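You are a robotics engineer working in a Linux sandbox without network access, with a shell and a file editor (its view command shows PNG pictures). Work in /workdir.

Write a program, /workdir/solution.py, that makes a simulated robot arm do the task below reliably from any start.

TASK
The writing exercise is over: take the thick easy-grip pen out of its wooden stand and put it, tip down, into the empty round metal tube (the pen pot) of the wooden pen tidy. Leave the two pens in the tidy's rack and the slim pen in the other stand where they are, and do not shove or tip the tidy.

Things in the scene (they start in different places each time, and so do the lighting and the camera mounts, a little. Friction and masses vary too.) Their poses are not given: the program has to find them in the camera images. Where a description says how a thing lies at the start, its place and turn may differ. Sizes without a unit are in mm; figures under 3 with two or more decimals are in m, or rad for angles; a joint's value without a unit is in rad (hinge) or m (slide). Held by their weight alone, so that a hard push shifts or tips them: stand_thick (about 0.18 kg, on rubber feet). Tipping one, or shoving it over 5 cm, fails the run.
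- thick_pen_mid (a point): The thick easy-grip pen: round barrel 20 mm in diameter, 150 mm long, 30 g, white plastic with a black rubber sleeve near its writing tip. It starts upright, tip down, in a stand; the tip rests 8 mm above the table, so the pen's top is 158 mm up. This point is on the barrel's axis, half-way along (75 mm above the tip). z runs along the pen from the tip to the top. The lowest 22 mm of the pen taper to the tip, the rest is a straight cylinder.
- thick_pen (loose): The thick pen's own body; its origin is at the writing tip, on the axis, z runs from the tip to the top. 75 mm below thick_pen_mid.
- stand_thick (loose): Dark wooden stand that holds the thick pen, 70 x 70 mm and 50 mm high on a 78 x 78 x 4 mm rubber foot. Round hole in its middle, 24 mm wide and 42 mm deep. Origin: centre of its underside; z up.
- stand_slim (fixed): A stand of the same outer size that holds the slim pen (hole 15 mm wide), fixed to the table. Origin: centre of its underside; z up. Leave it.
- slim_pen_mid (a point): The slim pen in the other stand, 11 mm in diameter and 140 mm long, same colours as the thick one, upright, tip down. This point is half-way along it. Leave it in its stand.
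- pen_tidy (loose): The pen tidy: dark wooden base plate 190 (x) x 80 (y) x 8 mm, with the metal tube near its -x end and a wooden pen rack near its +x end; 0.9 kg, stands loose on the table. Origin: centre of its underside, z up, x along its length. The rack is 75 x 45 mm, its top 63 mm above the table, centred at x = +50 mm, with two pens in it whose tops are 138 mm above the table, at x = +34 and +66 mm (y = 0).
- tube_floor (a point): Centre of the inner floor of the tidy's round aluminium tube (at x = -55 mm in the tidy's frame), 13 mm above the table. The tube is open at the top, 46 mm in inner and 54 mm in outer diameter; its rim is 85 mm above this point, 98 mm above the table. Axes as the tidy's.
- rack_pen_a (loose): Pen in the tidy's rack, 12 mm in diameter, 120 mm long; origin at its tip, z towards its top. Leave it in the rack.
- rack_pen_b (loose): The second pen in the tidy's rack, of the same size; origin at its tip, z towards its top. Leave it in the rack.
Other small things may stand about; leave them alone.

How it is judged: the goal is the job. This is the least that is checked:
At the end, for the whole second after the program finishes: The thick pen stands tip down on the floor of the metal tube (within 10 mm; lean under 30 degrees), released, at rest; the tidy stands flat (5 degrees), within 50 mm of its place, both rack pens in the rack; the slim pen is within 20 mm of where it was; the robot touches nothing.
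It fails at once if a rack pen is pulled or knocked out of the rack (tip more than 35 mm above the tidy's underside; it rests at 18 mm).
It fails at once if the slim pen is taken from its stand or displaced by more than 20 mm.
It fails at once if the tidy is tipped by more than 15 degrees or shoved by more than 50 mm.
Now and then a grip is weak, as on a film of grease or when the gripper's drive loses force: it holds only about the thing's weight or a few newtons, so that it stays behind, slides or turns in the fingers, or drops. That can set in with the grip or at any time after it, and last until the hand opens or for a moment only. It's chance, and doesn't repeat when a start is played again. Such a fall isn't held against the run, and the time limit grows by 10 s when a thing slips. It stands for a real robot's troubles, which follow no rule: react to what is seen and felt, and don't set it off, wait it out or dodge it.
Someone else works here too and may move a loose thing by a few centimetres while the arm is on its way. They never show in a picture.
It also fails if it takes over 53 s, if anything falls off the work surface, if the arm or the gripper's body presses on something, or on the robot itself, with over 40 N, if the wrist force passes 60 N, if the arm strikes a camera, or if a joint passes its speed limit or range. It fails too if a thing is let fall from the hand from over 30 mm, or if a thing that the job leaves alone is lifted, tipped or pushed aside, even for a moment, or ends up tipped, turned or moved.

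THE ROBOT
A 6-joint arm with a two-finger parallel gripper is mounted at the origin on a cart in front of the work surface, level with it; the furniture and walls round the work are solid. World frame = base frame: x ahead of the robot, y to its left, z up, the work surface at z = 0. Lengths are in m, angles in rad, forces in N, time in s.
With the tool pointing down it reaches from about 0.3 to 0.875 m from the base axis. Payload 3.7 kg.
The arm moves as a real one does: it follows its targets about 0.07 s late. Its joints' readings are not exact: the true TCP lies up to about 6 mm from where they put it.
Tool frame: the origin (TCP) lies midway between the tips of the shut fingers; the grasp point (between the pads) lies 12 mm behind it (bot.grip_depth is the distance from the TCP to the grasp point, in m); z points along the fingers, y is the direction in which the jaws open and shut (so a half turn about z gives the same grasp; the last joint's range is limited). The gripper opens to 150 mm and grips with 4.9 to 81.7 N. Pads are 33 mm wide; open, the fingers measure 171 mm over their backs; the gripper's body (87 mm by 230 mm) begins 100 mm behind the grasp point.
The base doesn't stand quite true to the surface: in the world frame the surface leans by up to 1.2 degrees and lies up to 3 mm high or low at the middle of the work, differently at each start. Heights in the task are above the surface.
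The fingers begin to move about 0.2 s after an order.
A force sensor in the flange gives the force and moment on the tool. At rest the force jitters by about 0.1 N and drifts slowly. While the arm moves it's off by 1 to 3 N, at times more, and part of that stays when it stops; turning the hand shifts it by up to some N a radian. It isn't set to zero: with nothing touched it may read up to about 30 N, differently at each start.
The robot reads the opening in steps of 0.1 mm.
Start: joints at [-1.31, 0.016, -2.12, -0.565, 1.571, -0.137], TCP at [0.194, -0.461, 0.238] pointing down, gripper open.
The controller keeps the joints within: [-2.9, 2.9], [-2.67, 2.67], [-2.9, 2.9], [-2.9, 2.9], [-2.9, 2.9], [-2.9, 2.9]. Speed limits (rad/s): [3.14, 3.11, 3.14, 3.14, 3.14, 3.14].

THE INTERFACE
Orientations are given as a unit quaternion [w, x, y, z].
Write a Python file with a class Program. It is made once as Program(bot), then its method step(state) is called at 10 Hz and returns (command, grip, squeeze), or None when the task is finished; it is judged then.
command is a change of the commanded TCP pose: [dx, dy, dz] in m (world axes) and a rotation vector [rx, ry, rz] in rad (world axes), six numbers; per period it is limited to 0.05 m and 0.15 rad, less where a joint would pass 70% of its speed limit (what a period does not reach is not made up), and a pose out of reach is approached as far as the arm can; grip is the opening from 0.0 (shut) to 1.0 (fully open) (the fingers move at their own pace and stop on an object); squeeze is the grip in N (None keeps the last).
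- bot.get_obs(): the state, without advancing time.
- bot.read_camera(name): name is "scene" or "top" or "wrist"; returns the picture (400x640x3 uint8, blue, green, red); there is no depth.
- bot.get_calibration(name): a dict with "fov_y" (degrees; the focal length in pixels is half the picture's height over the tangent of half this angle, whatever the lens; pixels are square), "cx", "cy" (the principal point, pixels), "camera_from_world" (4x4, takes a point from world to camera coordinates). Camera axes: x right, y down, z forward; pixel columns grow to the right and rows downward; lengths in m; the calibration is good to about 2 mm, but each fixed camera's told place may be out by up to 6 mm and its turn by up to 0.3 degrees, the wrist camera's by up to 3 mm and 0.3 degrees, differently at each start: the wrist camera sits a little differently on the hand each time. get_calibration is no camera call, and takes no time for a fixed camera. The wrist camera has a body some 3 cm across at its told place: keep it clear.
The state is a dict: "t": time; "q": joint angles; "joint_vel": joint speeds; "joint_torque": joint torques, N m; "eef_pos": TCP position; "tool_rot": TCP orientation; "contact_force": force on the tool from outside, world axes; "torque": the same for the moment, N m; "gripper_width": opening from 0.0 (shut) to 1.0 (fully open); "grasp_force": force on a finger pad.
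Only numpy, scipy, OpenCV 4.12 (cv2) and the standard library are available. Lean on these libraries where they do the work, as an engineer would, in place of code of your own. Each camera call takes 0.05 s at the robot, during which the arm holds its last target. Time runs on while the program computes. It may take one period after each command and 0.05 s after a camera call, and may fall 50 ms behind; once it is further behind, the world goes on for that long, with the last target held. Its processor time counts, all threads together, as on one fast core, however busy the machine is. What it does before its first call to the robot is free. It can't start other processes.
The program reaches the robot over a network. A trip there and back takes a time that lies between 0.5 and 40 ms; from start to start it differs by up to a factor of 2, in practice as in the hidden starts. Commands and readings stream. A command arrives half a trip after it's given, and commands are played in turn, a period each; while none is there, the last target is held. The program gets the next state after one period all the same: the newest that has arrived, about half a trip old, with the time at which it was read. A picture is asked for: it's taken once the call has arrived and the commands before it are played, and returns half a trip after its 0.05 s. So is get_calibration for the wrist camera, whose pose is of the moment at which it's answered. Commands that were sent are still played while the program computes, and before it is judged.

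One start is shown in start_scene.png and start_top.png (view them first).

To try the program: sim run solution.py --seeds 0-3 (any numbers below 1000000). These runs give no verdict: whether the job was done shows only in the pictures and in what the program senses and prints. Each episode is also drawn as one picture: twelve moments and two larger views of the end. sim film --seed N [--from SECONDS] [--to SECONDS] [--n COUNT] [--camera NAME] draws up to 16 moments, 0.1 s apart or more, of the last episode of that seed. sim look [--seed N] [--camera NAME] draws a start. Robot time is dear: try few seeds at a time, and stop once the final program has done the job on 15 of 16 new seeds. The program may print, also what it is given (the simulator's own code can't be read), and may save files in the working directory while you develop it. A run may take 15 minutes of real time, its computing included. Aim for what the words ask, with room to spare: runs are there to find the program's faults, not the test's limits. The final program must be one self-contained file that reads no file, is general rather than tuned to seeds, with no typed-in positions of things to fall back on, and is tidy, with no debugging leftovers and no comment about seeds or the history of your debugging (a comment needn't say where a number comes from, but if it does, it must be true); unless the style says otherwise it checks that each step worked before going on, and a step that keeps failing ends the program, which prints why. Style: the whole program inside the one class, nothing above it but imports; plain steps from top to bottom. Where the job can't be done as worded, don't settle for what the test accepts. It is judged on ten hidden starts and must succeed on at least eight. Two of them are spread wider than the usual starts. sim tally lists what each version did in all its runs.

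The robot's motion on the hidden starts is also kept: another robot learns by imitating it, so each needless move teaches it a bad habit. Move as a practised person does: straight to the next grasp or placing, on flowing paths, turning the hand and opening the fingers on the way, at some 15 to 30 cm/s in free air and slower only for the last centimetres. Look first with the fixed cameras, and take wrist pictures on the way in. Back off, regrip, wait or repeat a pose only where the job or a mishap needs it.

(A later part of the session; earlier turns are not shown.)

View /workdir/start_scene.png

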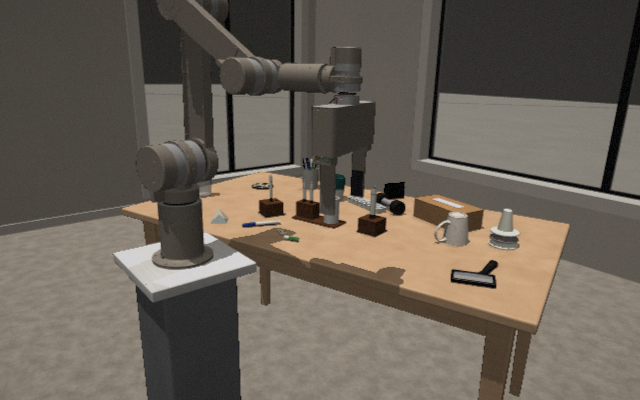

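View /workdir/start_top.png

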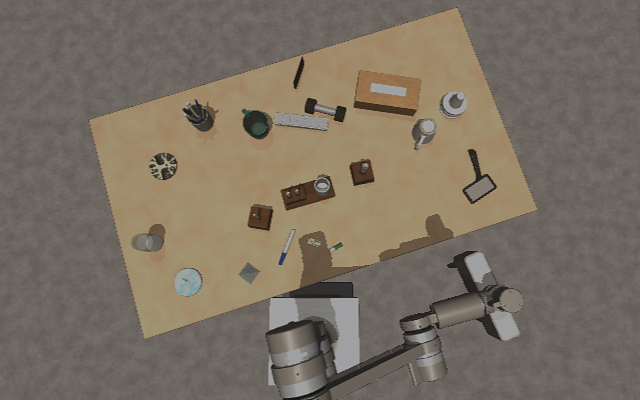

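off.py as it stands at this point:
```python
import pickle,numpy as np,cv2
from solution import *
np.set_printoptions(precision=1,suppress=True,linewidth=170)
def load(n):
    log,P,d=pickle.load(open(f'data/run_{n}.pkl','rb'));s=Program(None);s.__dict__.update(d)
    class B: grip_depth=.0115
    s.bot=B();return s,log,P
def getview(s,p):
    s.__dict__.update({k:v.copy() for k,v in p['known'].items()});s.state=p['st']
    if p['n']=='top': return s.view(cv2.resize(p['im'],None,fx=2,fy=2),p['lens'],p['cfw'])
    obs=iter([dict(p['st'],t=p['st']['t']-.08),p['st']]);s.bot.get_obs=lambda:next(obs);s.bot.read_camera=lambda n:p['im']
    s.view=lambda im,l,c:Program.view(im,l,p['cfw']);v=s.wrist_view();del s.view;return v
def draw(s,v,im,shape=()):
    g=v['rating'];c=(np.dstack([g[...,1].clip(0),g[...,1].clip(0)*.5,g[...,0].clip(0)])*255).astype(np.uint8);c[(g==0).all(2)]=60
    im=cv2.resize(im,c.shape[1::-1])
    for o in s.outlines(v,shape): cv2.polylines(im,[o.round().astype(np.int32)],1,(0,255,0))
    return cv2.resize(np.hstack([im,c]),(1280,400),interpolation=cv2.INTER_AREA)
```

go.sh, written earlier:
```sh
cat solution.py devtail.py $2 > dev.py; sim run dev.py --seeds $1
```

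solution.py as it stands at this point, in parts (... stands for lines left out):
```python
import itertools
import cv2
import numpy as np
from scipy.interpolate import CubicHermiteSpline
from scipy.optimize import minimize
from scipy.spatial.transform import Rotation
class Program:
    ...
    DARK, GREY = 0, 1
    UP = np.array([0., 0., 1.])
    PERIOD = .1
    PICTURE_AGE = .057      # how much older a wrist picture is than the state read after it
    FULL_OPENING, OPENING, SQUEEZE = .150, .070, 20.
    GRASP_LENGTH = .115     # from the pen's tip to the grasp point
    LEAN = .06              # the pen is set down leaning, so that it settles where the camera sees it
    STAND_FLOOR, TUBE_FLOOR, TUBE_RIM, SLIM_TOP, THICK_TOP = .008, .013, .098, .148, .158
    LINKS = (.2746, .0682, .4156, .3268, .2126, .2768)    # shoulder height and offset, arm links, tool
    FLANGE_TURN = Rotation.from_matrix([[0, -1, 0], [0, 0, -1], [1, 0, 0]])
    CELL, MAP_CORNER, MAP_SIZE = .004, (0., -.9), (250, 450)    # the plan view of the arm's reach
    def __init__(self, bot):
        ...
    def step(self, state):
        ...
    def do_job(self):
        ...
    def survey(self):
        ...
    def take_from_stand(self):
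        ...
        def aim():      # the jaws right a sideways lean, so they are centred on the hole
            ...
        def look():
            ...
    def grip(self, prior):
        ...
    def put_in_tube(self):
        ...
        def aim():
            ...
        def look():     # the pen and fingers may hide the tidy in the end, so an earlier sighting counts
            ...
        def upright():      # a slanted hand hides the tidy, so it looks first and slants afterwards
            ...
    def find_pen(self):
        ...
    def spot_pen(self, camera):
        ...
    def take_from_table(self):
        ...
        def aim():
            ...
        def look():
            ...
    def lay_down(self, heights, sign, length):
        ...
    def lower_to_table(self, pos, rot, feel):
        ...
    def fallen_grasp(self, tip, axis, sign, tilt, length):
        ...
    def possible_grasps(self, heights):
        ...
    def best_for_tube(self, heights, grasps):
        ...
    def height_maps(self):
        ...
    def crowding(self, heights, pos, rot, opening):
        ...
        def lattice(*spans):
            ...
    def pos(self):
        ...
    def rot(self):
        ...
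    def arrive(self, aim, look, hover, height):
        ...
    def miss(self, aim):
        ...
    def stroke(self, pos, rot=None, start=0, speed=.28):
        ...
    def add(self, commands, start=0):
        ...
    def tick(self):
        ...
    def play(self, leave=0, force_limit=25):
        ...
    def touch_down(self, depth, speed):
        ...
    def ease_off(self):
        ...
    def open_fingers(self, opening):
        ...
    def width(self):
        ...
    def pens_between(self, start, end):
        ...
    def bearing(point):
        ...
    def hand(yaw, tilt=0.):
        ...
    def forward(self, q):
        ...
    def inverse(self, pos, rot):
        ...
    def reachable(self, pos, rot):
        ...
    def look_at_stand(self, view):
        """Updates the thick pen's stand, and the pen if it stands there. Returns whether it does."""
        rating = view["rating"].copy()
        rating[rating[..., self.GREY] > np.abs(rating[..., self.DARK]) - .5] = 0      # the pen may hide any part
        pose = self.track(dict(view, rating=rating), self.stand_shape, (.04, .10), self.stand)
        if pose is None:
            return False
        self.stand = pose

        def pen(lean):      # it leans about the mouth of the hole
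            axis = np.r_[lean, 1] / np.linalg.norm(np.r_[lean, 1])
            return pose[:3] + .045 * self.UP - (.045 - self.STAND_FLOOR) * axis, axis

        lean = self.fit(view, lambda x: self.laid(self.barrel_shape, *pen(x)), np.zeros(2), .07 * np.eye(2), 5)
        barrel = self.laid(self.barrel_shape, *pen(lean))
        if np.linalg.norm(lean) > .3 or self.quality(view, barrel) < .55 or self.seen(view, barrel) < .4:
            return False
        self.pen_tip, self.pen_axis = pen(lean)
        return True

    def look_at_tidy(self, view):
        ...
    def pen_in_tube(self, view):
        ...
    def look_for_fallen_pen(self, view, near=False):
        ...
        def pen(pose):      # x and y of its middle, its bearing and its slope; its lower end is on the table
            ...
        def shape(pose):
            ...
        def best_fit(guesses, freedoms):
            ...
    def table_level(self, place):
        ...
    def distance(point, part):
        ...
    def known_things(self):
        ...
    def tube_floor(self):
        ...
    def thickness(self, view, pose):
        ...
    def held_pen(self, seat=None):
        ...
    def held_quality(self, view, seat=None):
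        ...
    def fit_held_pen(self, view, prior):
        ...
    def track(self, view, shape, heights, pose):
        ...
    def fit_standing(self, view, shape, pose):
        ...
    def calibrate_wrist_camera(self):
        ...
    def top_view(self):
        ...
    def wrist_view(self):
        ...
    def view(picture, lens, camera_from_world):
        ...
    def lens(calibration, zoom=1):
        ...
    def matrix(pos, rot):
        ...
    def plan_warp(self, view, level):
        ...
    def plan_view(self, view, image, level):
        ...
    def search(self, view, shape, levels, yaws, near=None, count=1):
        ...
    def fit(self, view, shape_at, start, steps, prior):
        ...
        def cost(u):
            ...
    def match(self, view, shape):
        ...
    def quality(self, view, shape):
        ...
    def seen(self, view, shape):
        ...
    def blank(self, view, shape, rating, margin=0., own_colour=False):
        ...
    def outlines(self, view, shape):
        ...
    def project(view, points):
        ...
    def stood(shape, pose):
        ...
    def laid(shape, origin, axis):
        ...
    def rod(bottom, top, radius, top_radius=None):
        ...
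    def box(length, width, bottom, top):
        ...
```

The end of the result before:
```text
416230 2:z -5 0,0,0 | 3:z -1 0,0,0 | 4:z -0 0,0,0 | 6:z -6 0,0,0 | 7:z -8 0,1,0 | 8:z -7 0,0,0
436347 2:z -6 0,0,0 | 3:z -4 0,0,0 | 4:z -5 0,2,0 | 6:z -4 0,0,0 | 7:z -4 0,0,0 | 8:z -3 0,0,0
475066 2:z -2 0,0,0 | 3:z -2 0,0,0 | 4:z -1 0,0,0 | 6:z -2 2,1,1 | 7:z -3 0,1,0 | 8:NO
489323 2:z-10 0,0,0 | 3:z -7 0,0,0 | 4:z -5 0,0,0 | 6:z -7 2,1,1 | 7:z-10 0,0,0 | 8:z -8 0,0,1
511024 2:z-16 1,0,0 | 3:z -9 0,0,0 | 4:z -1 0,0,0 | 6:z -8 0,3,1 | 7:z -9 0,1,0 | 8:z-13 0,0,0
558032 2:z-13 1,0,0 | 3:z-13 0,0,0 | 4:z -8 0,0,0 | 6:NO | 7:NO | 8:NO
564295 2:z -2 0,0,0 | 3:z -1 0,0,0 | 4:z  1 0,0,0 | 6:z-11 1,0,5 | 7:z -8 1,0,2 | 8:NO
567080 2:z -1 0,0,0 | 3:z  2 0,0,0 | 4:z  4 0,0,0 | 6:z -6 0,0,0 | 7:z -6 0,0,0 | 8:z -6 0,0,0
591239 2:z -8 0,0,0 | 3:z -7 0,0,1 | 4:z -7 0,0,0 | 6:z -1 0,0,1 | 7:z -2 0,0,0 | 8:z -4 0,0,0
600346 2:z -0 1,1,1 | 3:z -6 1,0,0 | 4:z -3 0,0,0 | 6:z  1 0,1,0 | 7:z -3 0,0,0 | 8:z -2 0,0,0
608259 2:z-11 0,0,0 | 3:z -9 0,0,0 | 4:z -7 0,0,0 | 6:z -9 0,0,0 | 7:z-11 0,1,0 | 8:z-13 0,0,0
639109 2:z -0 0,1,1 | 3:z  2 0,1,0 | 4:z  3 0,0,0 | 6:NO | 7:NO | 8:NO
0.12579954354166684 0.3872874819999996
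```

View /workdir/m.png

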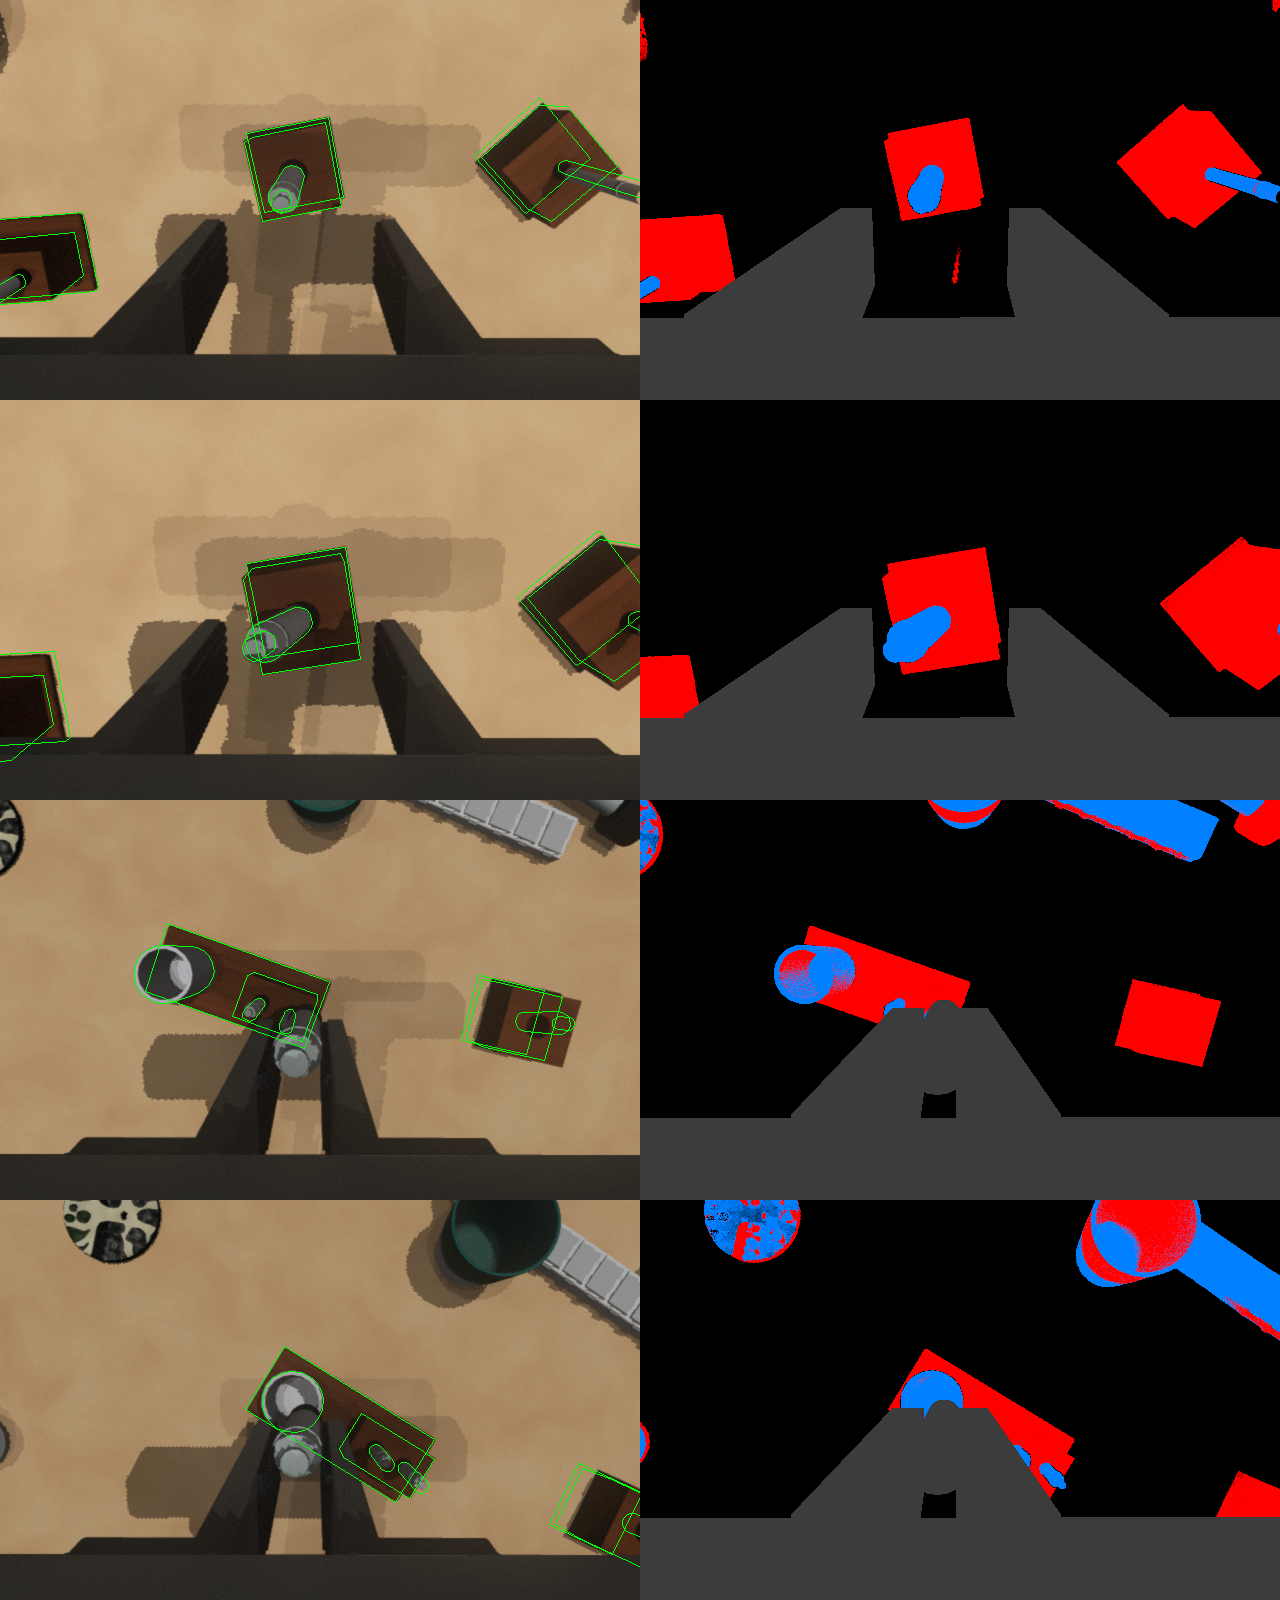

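```bash
cd /workdir; python3 - <<'E'
s=open('solution.py').read()
a='rating[rating[..., self.GREY] > np.abs(rating[..., self.DARK]) - .5] = 0      # the pen may hide any part'
assert a in s
s=s.replace(a,'rating[(rating[..., self.GREY] > 0) & (rating[..., self.DARK] < 0)] = 0     # the pen may hide any part')
open('solution.py','w').write(s)
E
cat > moved.py <<'E'
Dev = Program
class Program(Dev):
    a=b=0
    def survey(s):
        super().survey(); s.stand=s.stand+[.03,-.03,0,.2]; s.pen_tip=s.pen_tip+[.03,-.03,0]; s.tidy=s.tidy+[-.025,.03,0,-.2]
    def look_at_stand(s,v):
        s.a+=1
        return True if s.a==1 else super().look_at_stand(v)
    def look_at_tidy(s,v):
        s.b+=1
        if s.b==1: s.seat=s.seat-[0,.025,0]
        return True if s.b==1 else super().look_at_tidy(v)
E
sed 's/s.at=rng.integers.*; print/s.at=1; print/' drop.py > stay.py
cat drop.py > relay.py; cat >> relay.py <<'E'
    k=0
    def best_for_tube(s,h,g):
        s.k+=1
        return super().best_for_tube(h,g) if s.k>1 else None
E
(sh go.sh 20 moved.py; sh go.sh 21 stay.py; sh go.sh 22-23 relay.py) | grep -v thickness
```

```text
seed 20: ran (14.45 s, 0.35 s of it while the program computed)
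  peaks (forces smoothed over 0.04 s; joint_speed as a share of its limit): {'wrist_N': 11.01, 'joint_speed': 0.26}
  printed:
    3.6 stand [-24.1  30.   -4. ] z -5.1 q 0.98 seen 0.83
    4.2 stand [ 0.4  0.9 -3.5] z -8.6 q 0.98 seen 0.83
    4.8 stand [0.  0.9 2.2] z -6.4 q 0.99 seen 0.83
        seat [  0.  112.7  -0.6] -> [  1.2 112.   -0.5] w 19.5 f 20.0
        seat [ 1.2 87.  -0.5] -> [  1.3 112.   -0.7] w 19.5 f 20.0
    8.5 tidy  [ 23.1 -23.    2.2] z 1.0 q 0.94 seen 0.93
    9.1 tidy  [ 0.4 -1.4  2.9] z 3.9 q 0.94 seen 0.42
    10.1 tidy  [0.8 0.3 0. ] z 4.0 q 0.95 seen 0.29
    touch True [-0.8  0.9  1.9  0.7  1.2  0.9  1.   8.3 11.4  3.2] tip-floor [ 0.7 -1.4 -2.2]
    12.3 tidy  [-0.4 -0.3  2.5] z 6.5 q 0.78 seen 0.67
    12.3 s: the pen is seen in the tube.
    log 641105 cpu [0.78, 0.18, 0.14, 0.11, 0.24, 0.17, 0.18, 0.45]
seed 20 drawn, picture: /workdir/pics/film_38_20.png
1 run
seed 21: ran (15.62 s, 0.27 s of it while the program computed)
  peaks (forces smoothed over 0.04 s; joint_speed as a share of its limit): {'wrist_N': 14.42, 'joint_speed': 0.27}
  printed:
    2.3 stand [ -7.7 -12.9  -3.6] z -7.4 q 0.98 seen 0.85
    2.9 stand [ 0.   0.1 -1.2] z -8.6 q 0.99 seen 0.84
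    3.5 stand [0.3 1.7 0.2] z -8.5 q 0.99 seen 0.82
        seat [ -0.  114.8   1.1] -> [  1.7 109.7   1. ] w 19.5 f 20.0
    drop tick 1
    5.0 s: the pen has slipped out.
    5.7 tidy  not seen 0.32
    5.7 stand [ 0.  -1.7 -1.4] z -9.8 q 0.99 seen 0.89
    5.7 s: the pen is seen in the stand.
    6.6 stand [-0.2  0.8  1.9] z -8.0 q 0.99 seen 0.87
    7.1 stand [0.2 1.  1.4] z -6.6 q 0.99 seen 0.84
        seat [ -0.2 113.5   7.3] -> [  1.9 109.3   7. ] w 19.5 f 20.0
    9.9 tidy  [-8.6 -7.4  1.9] z 1.9 q 0.89 seen 0.68
    10.5 tidy  [1.4 0.8 0.1] z 2.1 q 0.82 seen 0.25
    11.4 tidy  not seen 0.17
    touch True [-1.8 -0.7 -0.9 -0.  -0.6 -0.2 10.  12.4  0.4] tip-floor [ 1.6 -1.4  1.4]
    13.5 tidy  [0.2 0.3 4.8] z 6.9 q 0.81 seen 0.61
    13.5 s: the pen is seen in the tube.
    log 483178 cpu [0.75, 0.16, 0.14, 0.14, 0.28, 0.15, 0.13, 0.2, 0.14, 0.15, 0.2]
seed 21 drawn, picture: /workdir/pics/film_39_21.png
1 run
seed 22: ran (12.12 s, 0.66 s of it while the program computed)
  peaks (forces smoothed over 0.04 s; joint_speed as a share of its limit): {'wrist_N': 3.14, 'joint_speed': 0.28}
  printed:
    2.5 stand [-1.1 -4.4 -7.2] z -8.0 q 0.98 seen 0.84
    3.1 stand [ 0.8  0.4 -0.9] z -8.8 q 0.98 seen 0.85
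    3.8 stand [0.5 1.7 2.7] z -6.1 q 0.98 seen 0.81
        seat [ -0.  112.3   0.7] -> [  0.6 112.6   0.6] w 19.5 f 20.0
    drop tick 11
    5.7 tidy  [-0.  -4.2 -4.6] z -6.7 q 0.92 seen 0.85
    6.1 tidy  [-0.6  1.3 -0.7] z -7.4 q 0.92 seen 0.93
    6.3 s: the pen has slipped out.
    7.0 tidy  [-0.   1.1  1.1] z -6.2 q 0.91 seen 0.96
    7.0 stand [-1.3  0.1 -2.5] z -8.6 q 0.99 seen 1.00
    7.0 stand not seen 0.00
    7.0 fallen False [572.3  85.4 121.8] [66.6 88.7] q -0.65 seen 0.85
    9.6 tidy  [ 1.5  1.4 -1.4] z -7.7 q 0.89 seen 0.97
    9.6 stand [ 2.2  2.9 -0.8] z -9.4 q 0.91 seen 0.99
    9.6 stand [ 0.4  1.2 -2.4] z -3.9 q 0.89 seen 0.99
    9.6 fallen True [346.5 -17.2   1.3] [-134.2    0. ] q 0.89 seen 0.99
    10.0 fallen True [346.5 -17.2   1.3] [-134.2    0. ] q 0.89 seen 0.99
    10.0 s: the pen is seen on the table.
    Stopped at 10.0 s: the fallen pen lies where the hand has no room to take it.
    log 511291 cpu [0.63, 0.16, 0.22, 0.57, 0.63, 0.23]
seed 23: ran (44.83 s, 0.89 s of it while the program computed)
  peaks (forces smoothed over 0.04 s; joint_speed as a share of its limit): {'wrist_N': 37.83, 'joint_speed': 0.38}
  printed:
    3.2 stand [-1.3 -4.9 -0.4] z -1.7 q 0.98 seen 0.83
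    3.8 stand [-0.2  0.8 -0.8] z -2.5 q 0.97 seen 0.85
    4.4 stand [0.6 1.6 2.3] z -0.2 q 0.98 seen 0.80
        seat [ -0.  112.6   0.4] -> [ -0.4 115.2  -0.6] w 19.5 f 19.9
    drop tick 8
    6.7 s: the pen has slipped out.
    7.4 tidy  [-3.  -4.1  2.3] z 0.5 q 0.92 seen 0.57
    7.4 stand [-0.2 -1.7 -1.3] z -1.5 q 0.99 seen 1.01
    7.4 stand [-6.4 -9.5  2.7] z -1.7 q 0.99 seen 0.52
    7.4 fallen True [644.5  50.6   9.5] [-93.2   0. ] q 0.97 seen 1.01
    7.8 fallen True [676.   49.1   9.5] [-92.8   0. ] q 0.98 seen 1.01
    8.2 fallen True [693.   47.5   9.5] [-92.8   0. ] q 0.98 seen 1.01
    8.4 fallen True [701.1  47.1   9.5] [-92.7   0. ] q 0.98 seen 0.91
    8.7 fallen True [704.5  46.8   9.5] [-92.8   0. ] q 0.98 seen 0.84
    8.7 s: the pen is seen on the table.
    9.5 fallen True [701.7  45.4   9.5] [-93.8   0. ] q 0.98 seen 1.01
    11.4 fallen True [704.7  49.5   9.4] [-93.7   0. ] q 0.98 seen 1.00
    11.9 fallen True [704.4  50.1   9.4] [-93.6   0. ] q 0.98 seen 1.00
    touch True [-0.8 -1.2 -0.5 -0.7 -0.8 -0.7 -1.4 -1.8 -1.2 -1.  -0.7 -1.1 -1.  14.2 19.8  5.1] tip-floor [707.3  94.9   0.4]
        seat [ -3.4  75.1 -90. ] -> [ -3.5  72.7 -90. ] w 19.7 f 20.0
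    touch True [-1.1 -0.8 -0.8 -1.2 -1.2 -1.  -1.5 -1.1 -0.8 -1.3 -1.5 -2.  -1.5 -0.7 -0.4 -0.6 -0.4 10.6 16.   1.7] tip-floor [  0.7 502.8  -9.4]
    22.9 tidy  not seen 0.00
    22.9 stand [ 5.8 -1.3 -1.6] z -3.1 q 0.99 seen 0.43
    22.9 stand not seen 0.00
    22.9 fallen True [442.5 341.9   8.1] [-90.1   0. ] q 0.99 seen 1.02
    23.2 fallen True [442.7 341.7   8.1] [-90.2   0. ] q 0.98 seen 1.01
    23.2 s: the pen is seen on the table.
    grasp 30 [ -3.6  -1.   40.  120.   50. ] 75
    25.2 fallen True [440.4 343.3   8.1] [-90.4   0. ] q 0.95 seen 0.80
    25.6 fallen True [440.3 342.9   8.1] [-90.6   0. ] q 0.95 seen 0.84
    touch True [-0.6 -0.3  0.  -0.3  0.8  0.1  0.2 -0.1 -0.   0.1  0.3  0.5  0.2 -0.1 -0.4 -0.1 -0.1  2.6 10.9 15.1  1.6] tip-floor [440.8 350.3   5.2]
    31.7 tidy  not seen 0.18
    32.1 tidy  [ 3.9  3.  -5.5] z -5.0 q 0.92 seen 0.56
    34.2 s: the hand has met something.
        seat [ -6.5 120.7 -50. ] -> [ -6.7 110.2 -55.6] w 19.4 f 19.6
    36.0 tidy  [-2.2 -1.5  3.7] z -1.2 q 0.92 seen 0.72
    38.3 s: the hand has met something.
        seat [ -6.7 110.2 -55.6] -> [ -7.  104.6 -57.6] w 19.2 f 19.3
    40.3 tidy  [-0.1  0.3  0.5] z -0.8 q 0.92 seen 0.73
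    42.6 s: the hand has met something.
    Stopped at 42.8 s: the pen does not go into the tube.
    log 504225 cpu [0.6, 0.56, 0.31, 0.11, 0.28, 0.1, 0.1, 0.32, 0.34, 0.39, 0.13, 0.14, 0.18, 0.16]
seed 22 drawn, picture: /workdir/pics/film_41_22.png
seed 23 drawn, picture: /workdir/pics/film_41_23.png
2 run
```

```bash
cd /workdir; python3 -c "
from off import *
I=[]
s,log,P=load('504225')
H=[i for i,p in enumerate(P) if p.get('known',{}).get('holding',0) and p['st']['t']>26]
for i in H[:1]+H[2:5]:
    v=getview(s,P[i]);im=P[i]['im'].copy()
    for o in s.outlines(v['in_hand'],s.laid(s.pen_shape,*s.held_pen())): cv2.polylines(im,[o.round().astype(np.int32)],1,(0,0,255))
    I.append(draw(s,v,im,s.known_things())[:,:640])
for l in log:
  if 33<l['t']<34.6 or 37.6<l['t']<38.6 or 42<l['t']: print('%.2f'%l['t'],l['eef_pos']*1e3,l['contact_force'],np.degrees(l['q']))
s,log,P=load('511291');v=getview(s,P[-6]);I.append(draw(s,v,P[-6]['im'],s.known_things())[:,:640])
s,log,P=load('483178');v=getview(s,P[-7]);I.append(draw(s,v,P[-7]['im'],s.known_things())[:,:640])
cv2.imwrite('m.png',np.vstack([np.hstack(I[i:i+2]) for i in (0,2,4)]))
"; sim film --seed 23 --from 33 --to 35 --n 6 --camera scene;  sim film --seed 23 --from 33.6 --to 34.5 --n 4 --camera wrist
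```

View /workdir/m.png

View /workdir/pics/film_41_23.png

```text
33.08 [441.7 -48.4 281.8] [-23.6   6.2  -0.6] [  -1.2   -2.  -112.    -7.    67.1  -71.2]
33.17 [441.7 -48.4 281.8] [-24.1   5.6  -2.1] [   1.2   -0.7 -111.2   -5.1   63.   -68. ]
33.27 [441.7 -48.4 281.8] [-24.7   4.9  -0.7] [   3.5    0.3 -110.9   -3.6   58.8  -64.8]
33.38 [442.2 -48.2 282.2] [-24.4   6.   -0.9] [   5.7    1.2 -111.    -2.4   54.7  -61.8]
33.48 [442.3 -47.8 281.9] [-24.1   6.2  -1.3] [   7.5    1.9 -111.4   -1.7   51.2  -59.3]
33.58 [441.8 -47.5 279.2] [-24.8   6.9  -1.2] [   8.6    2.3 -112.2   -1.8   49.2  -57.9]
33.67 [442.2 -47.8 271.9] [-25.3   6.1  -1.9] [   8.8    2.9 -113.3   -3.3   48.5  -57.5]
33.77 [442.2 -48.  259.4] [-24.8   5.1  -1.3] [   8.8    3.8 -114.8   -5.7   48.5  -57.4]
33.88 [441.9 -48.1 244.3] [-24.5   4.4  -2. ] [   8.8    4.9 -116.6   -8.5   48.5  -57.4]
33.98 [441.7 -48.1 229.1] [-23.8   4.8  -1.8] [   8.8    6.2 -118.3  -11.4   48.5  -57.4]
34.08 [441.7 -48.1 214.2] [-24.9   5.5  -1.7] [   8.8    7.6 -119.8  -14.4   48.5  -57.4]
34.17 [441.9 -48.4 199.7] [-34.8  18.7  19.8] [   8.8    9.1 -121.3  -17.4   48.4  -57.4]
34.27 [448.1 -51.1 195.1] [-23.9   9.3  37.8] [   8.8   10.2 -122.   -19.9   47.3  -57.4]
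34.38 [441.6 -47.9 197.1] [-25.2   5.8  -1.5] [   8.8    9.4 -121.4  -17.6   48.5  -57.4]
34.48 [442.1 -48.1 200.5] [-23.8   5.   -2.2] [   8.8    9.  -121.3  -17.3   48.4  -57.4]
34.58 [440.4 -48.4 202.5] [-24.2   5.9  -3.1] [   8.8    8.7 -120.9  -16.3   48.4  -57.4]
37.66 [440.3 -48.5 273.6] [-25.8   5.9  -1.4] [  10.3    5.1 -110.4    3.1   45.2  -52.6]
37.76 [440.3 -48.8 266.3] [-24.5   4.9   0.1] [  10.6    5.6 -111.5    1.7   44.6  -52.2]
37.86 [440.3 -49.  253.7] [-24.2   6.1  -1.4] [  10.6    6.5 -113.    -0.7   44.6  -52.2]
37.96 [440.  -49.1 238.6] [-23.6   6.5  -1.9] [  10.6    7.7 -114.7   -3.5   44.6  -52.2]
38.06 [439.8 -49.1 223.4] [-24.4   6.1  -1.8] [  10.6    9.  -116.3   -6.3   44.6  -52.2]
38.16 [439.8 -49.1 208.5] [-24.8   5.6  -0.7] [  10.6   10.3 -117.9   -9.2   44.6  -52.2]
38.26 [440.6 -49.8 194.5] [-28.    5.3  37.4] [  10.6   11.8 -119.3  -12.1   44.3  -52.2]
38.36 [446.6 -51.8 189.1] [-21.6   7.5  36.2] [  10.6   12.9 -119.9  -14.5   43.4  -52.2]
38.46 [440.5 -49.1 191.5] [-27.1   6.1  -1.9] [  10.5   12.2 -119.2  -12.3   44.6  -52.2]
38.56 [441.3 -49.4 195.2] [-24.    4.7  -1.3] [  10.5   11.8 -119.   -12.    44.5  -52.2]
42.10 [440.4 -48.2 260.2] [-23.8   6.   -1.5] [  11.2    7.  -111.1    3.1   43.5  -50.2]
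42.20 [440.3 -48.4 247.9] [-24.7   5.6  -2.1] [  11.2    7.9 -112.5    0.7   43.4  -50.1]
42.30 [440.1 -48.4 232.9] [-24.8   3.4  -1. ] [  11.2    9.1 -114.2   -2.    43.4  -50.1]
42.40 [439.8 -48.5 217.8] [-24.7   4.8  -1.5] [  11.2   10.4 -115.7   -4.9   43.4  -50.1]
42.50 [439.9 -48.5 203. ] [-23.    5.6  -0.8] [  11.2   11.8 -117.2   -7.7   43.4  -50.1]
42.60 [440.3 -48.9 188.8] [-26.9   6.5  26.4] [  11.2   13.3 -118.5  -10.6   43.2  -50.1]
42.70 [446.4 -50.5 182.9] [-19.9   8.2  -3.2] [  11.2   14.4 -119.1  -12.9   42.4  -50.1]
42.80 [438.4 -48.7 184.1] [-26.5   5.8  -3.1] [  11.2   13.8 -118.7  -10.7   43.4  -50.1]
42.98 [441.3 -48.6 189.5] [-25.    5.3  -2. ] [  11.2   13.3 -118.3  -10.5   43.3  -50.1]
43.17 [440.7 -49.  189.2] [-24.4   5.6  -1.9] [  11.1   13.3 -118.4  -10.4   43.3  -50.1]
43.35 [440.5 -49.  189.1] [-24.7   5.2  -2. ] [  11.1   13.3 -118.4  -10.4   43.4  -50.1]
picture: /workdir/pics/part_1_23.png
picture: /workdir/pics/part_2_23.png
```

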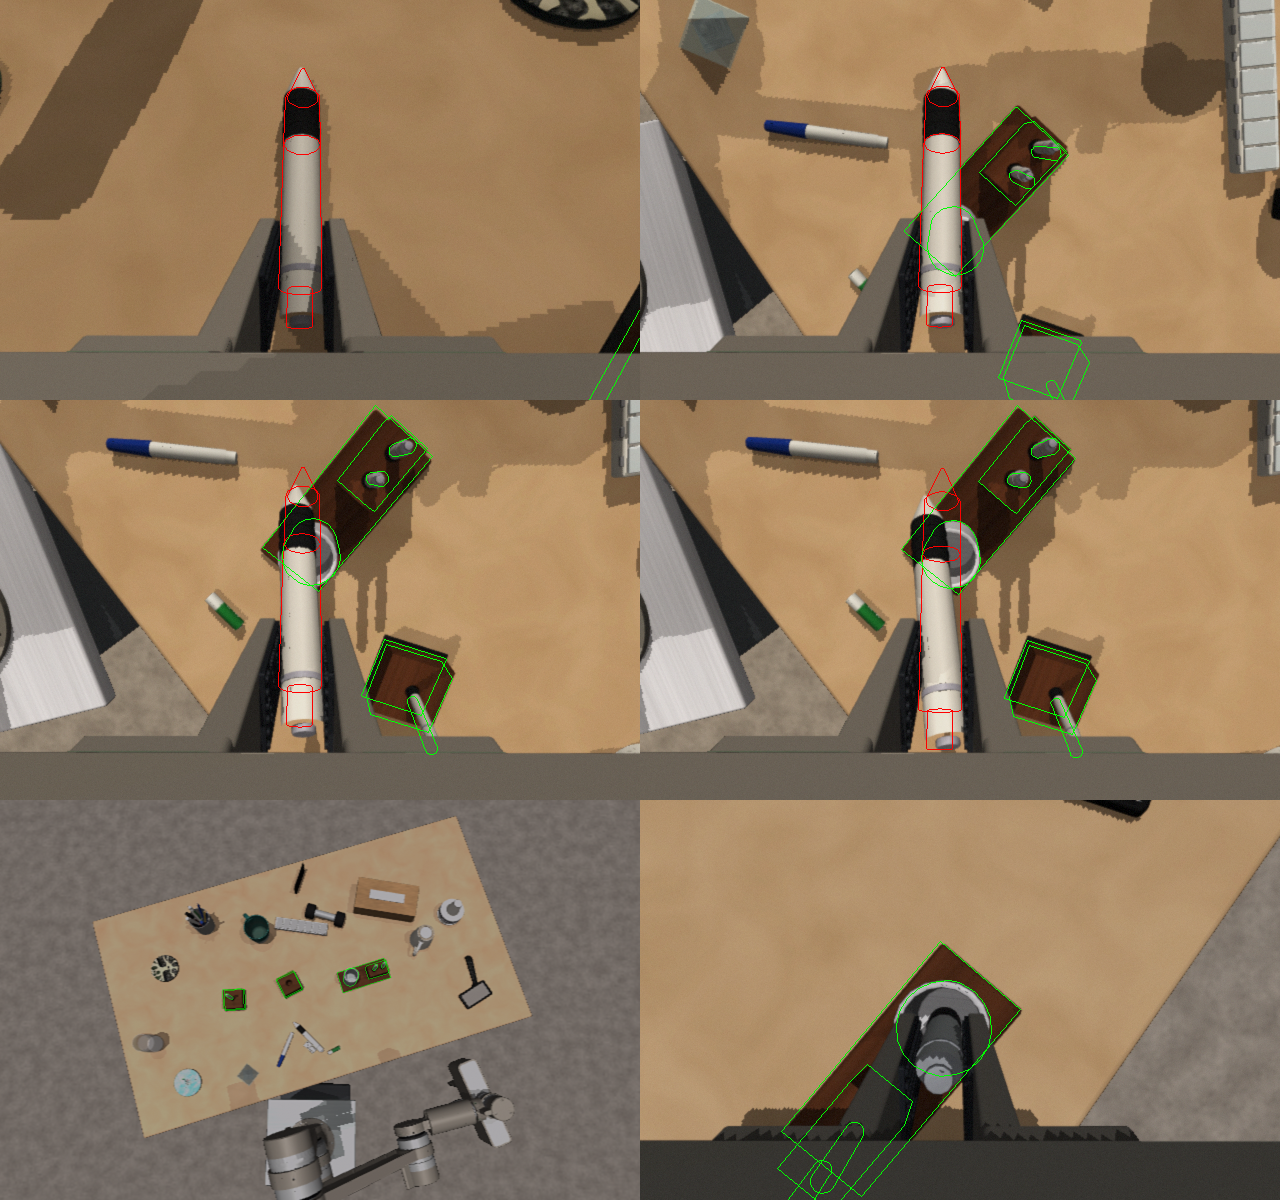

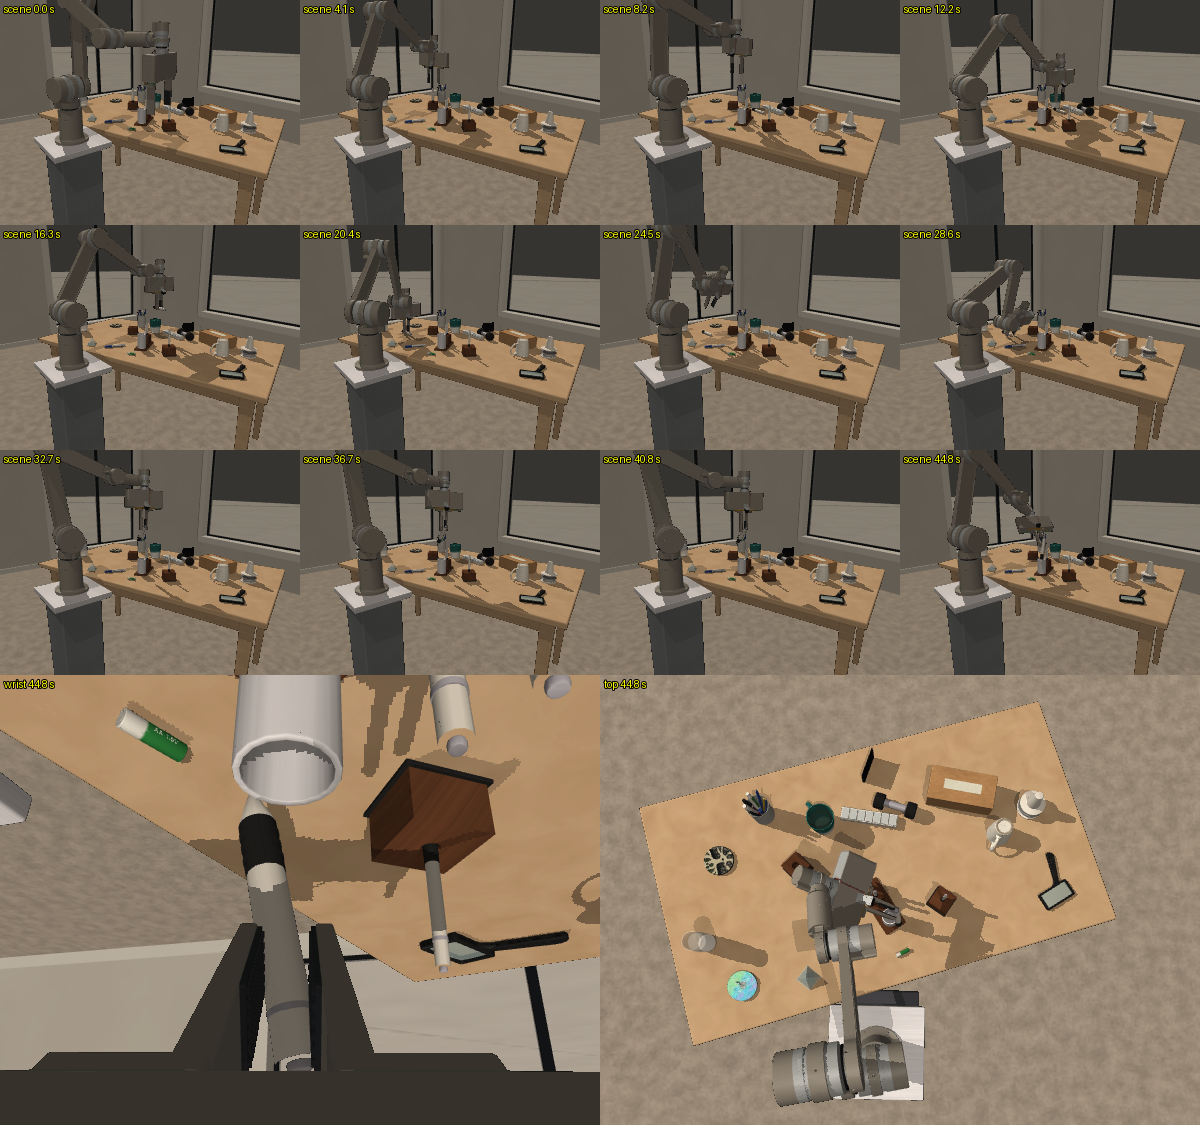

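View /workdir/pics/part_2_23.png

```bash
cd /workdir; python3 -c "
from off import *
s,log,P=load('504225')
for i,p in enumerate(P):
  if p['st']['t']>28 and 'known' in p:
    v=getview(s,p);R=Rotation.from_quat(p['st']['tool_rot'],scalar_first=True);print(i,round(p['st']['t'],1),s.tube_floor()*1e3,s.seat*[1e3,1e3,57.3],(p['st']['eef_pos']+R.apply(s.held_pen()[0]))*1e3)
getview(s,[p for p in P if p['st']['t']<33][-1])
for l in log:
  if 33.6<l['t']<34.3: R=Rotation.from_quat(l['tool_rot'],scalar_first=True);print((l['eef_pos']+R.apply(s.held_pen()[0]))*1e3,R.apply(s.held_pen()[1])*57,R.apply([0,1,0])*57)
print(np.linalg.inv(s.wrist_mount)[:3,3]*1e3)
"
```

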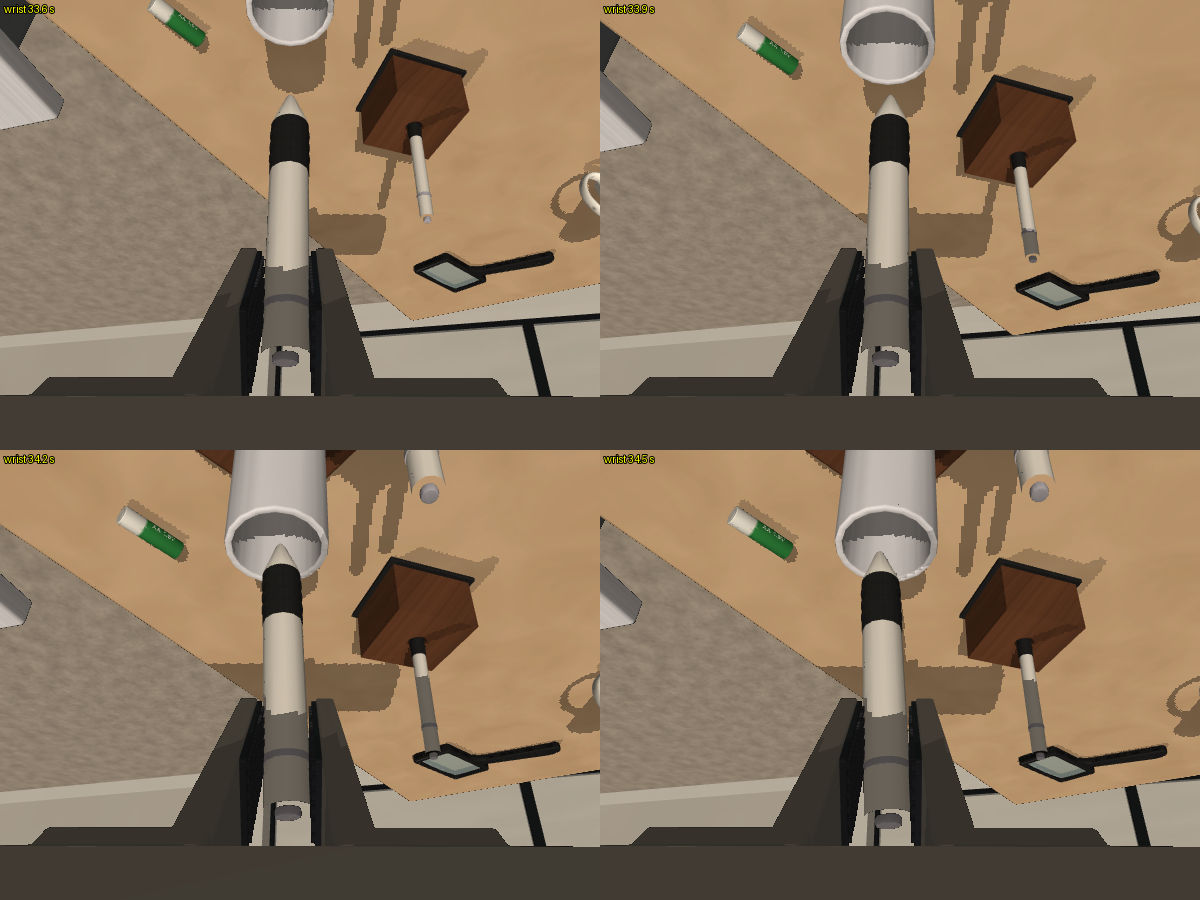

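```text
19 29.4 [440.  -42.   13.5] [ -6.6 119.9 -50. ] [442.  462.5   8.4]
20 31.8 [440.  -42.   13.5] [ -6.5 120.7 -50. ] [460.  173.6 250.8]
21 32.2 [440.  -42.   13.5] [ -6.5 120.7 -50. ] [461.4  85.1 233.2]
22 36.1 [444.4 -39.8   8. ] [ -6.5 120.7 -50. ] [463.5  34.7 218.1]
23 40.3 [441.9 -40.8  11.8] [ -6.7 110.2 -55.6] [461.   32.8 227.2]
24 42.9 [441.8 -40.5  12.2] [ -7.  104.6 -57.6] [444.2 -40.   91.4]
25 43.1 [441.8 -40.5  12.2] [ -7.  104.6 -57.6] [443.4 -40.4  91.4]
26 43.2 [441.8 -40.5  12.2] [ -7.  104.6 -57.6] [442.9 -40.6  91.1]
27 43.4 [441.8 -40.5  12.2] [ -7.  104.6 -57.6] [442.7 -40.6  91. ]
[444.7 -38.7 159. ] [-1.  -3.5 56.9] [ 55.1 -14.7   0. ]
[444.7 -39.  146.4] [-1.  -3.4 56.9] [ 55.1 -14.7   0.1]
[444.3 -39.1 131.3] [-0.9 -3.4 56.9] [ 55.1 -14.7  -0. ]
[444.  -39.1 116.1] [-0.9 -3.4 56.9] [ 55.1 -14.7  -0. ]
[444.  -39.1 101.2] [-0.9 -3.4 56.9] [ 55.1 -14.7  -0. ]
[444.2 -39.6  86.7] [-0.9 -3.3 56.9] [ 55.1 -14.7  -0. ]
[452.1 -43.9  82.1] [-1.7 -2.5 56.9] [ 55.2 -14.3   1. ]
[  73.5    6.3 -206.7]
```

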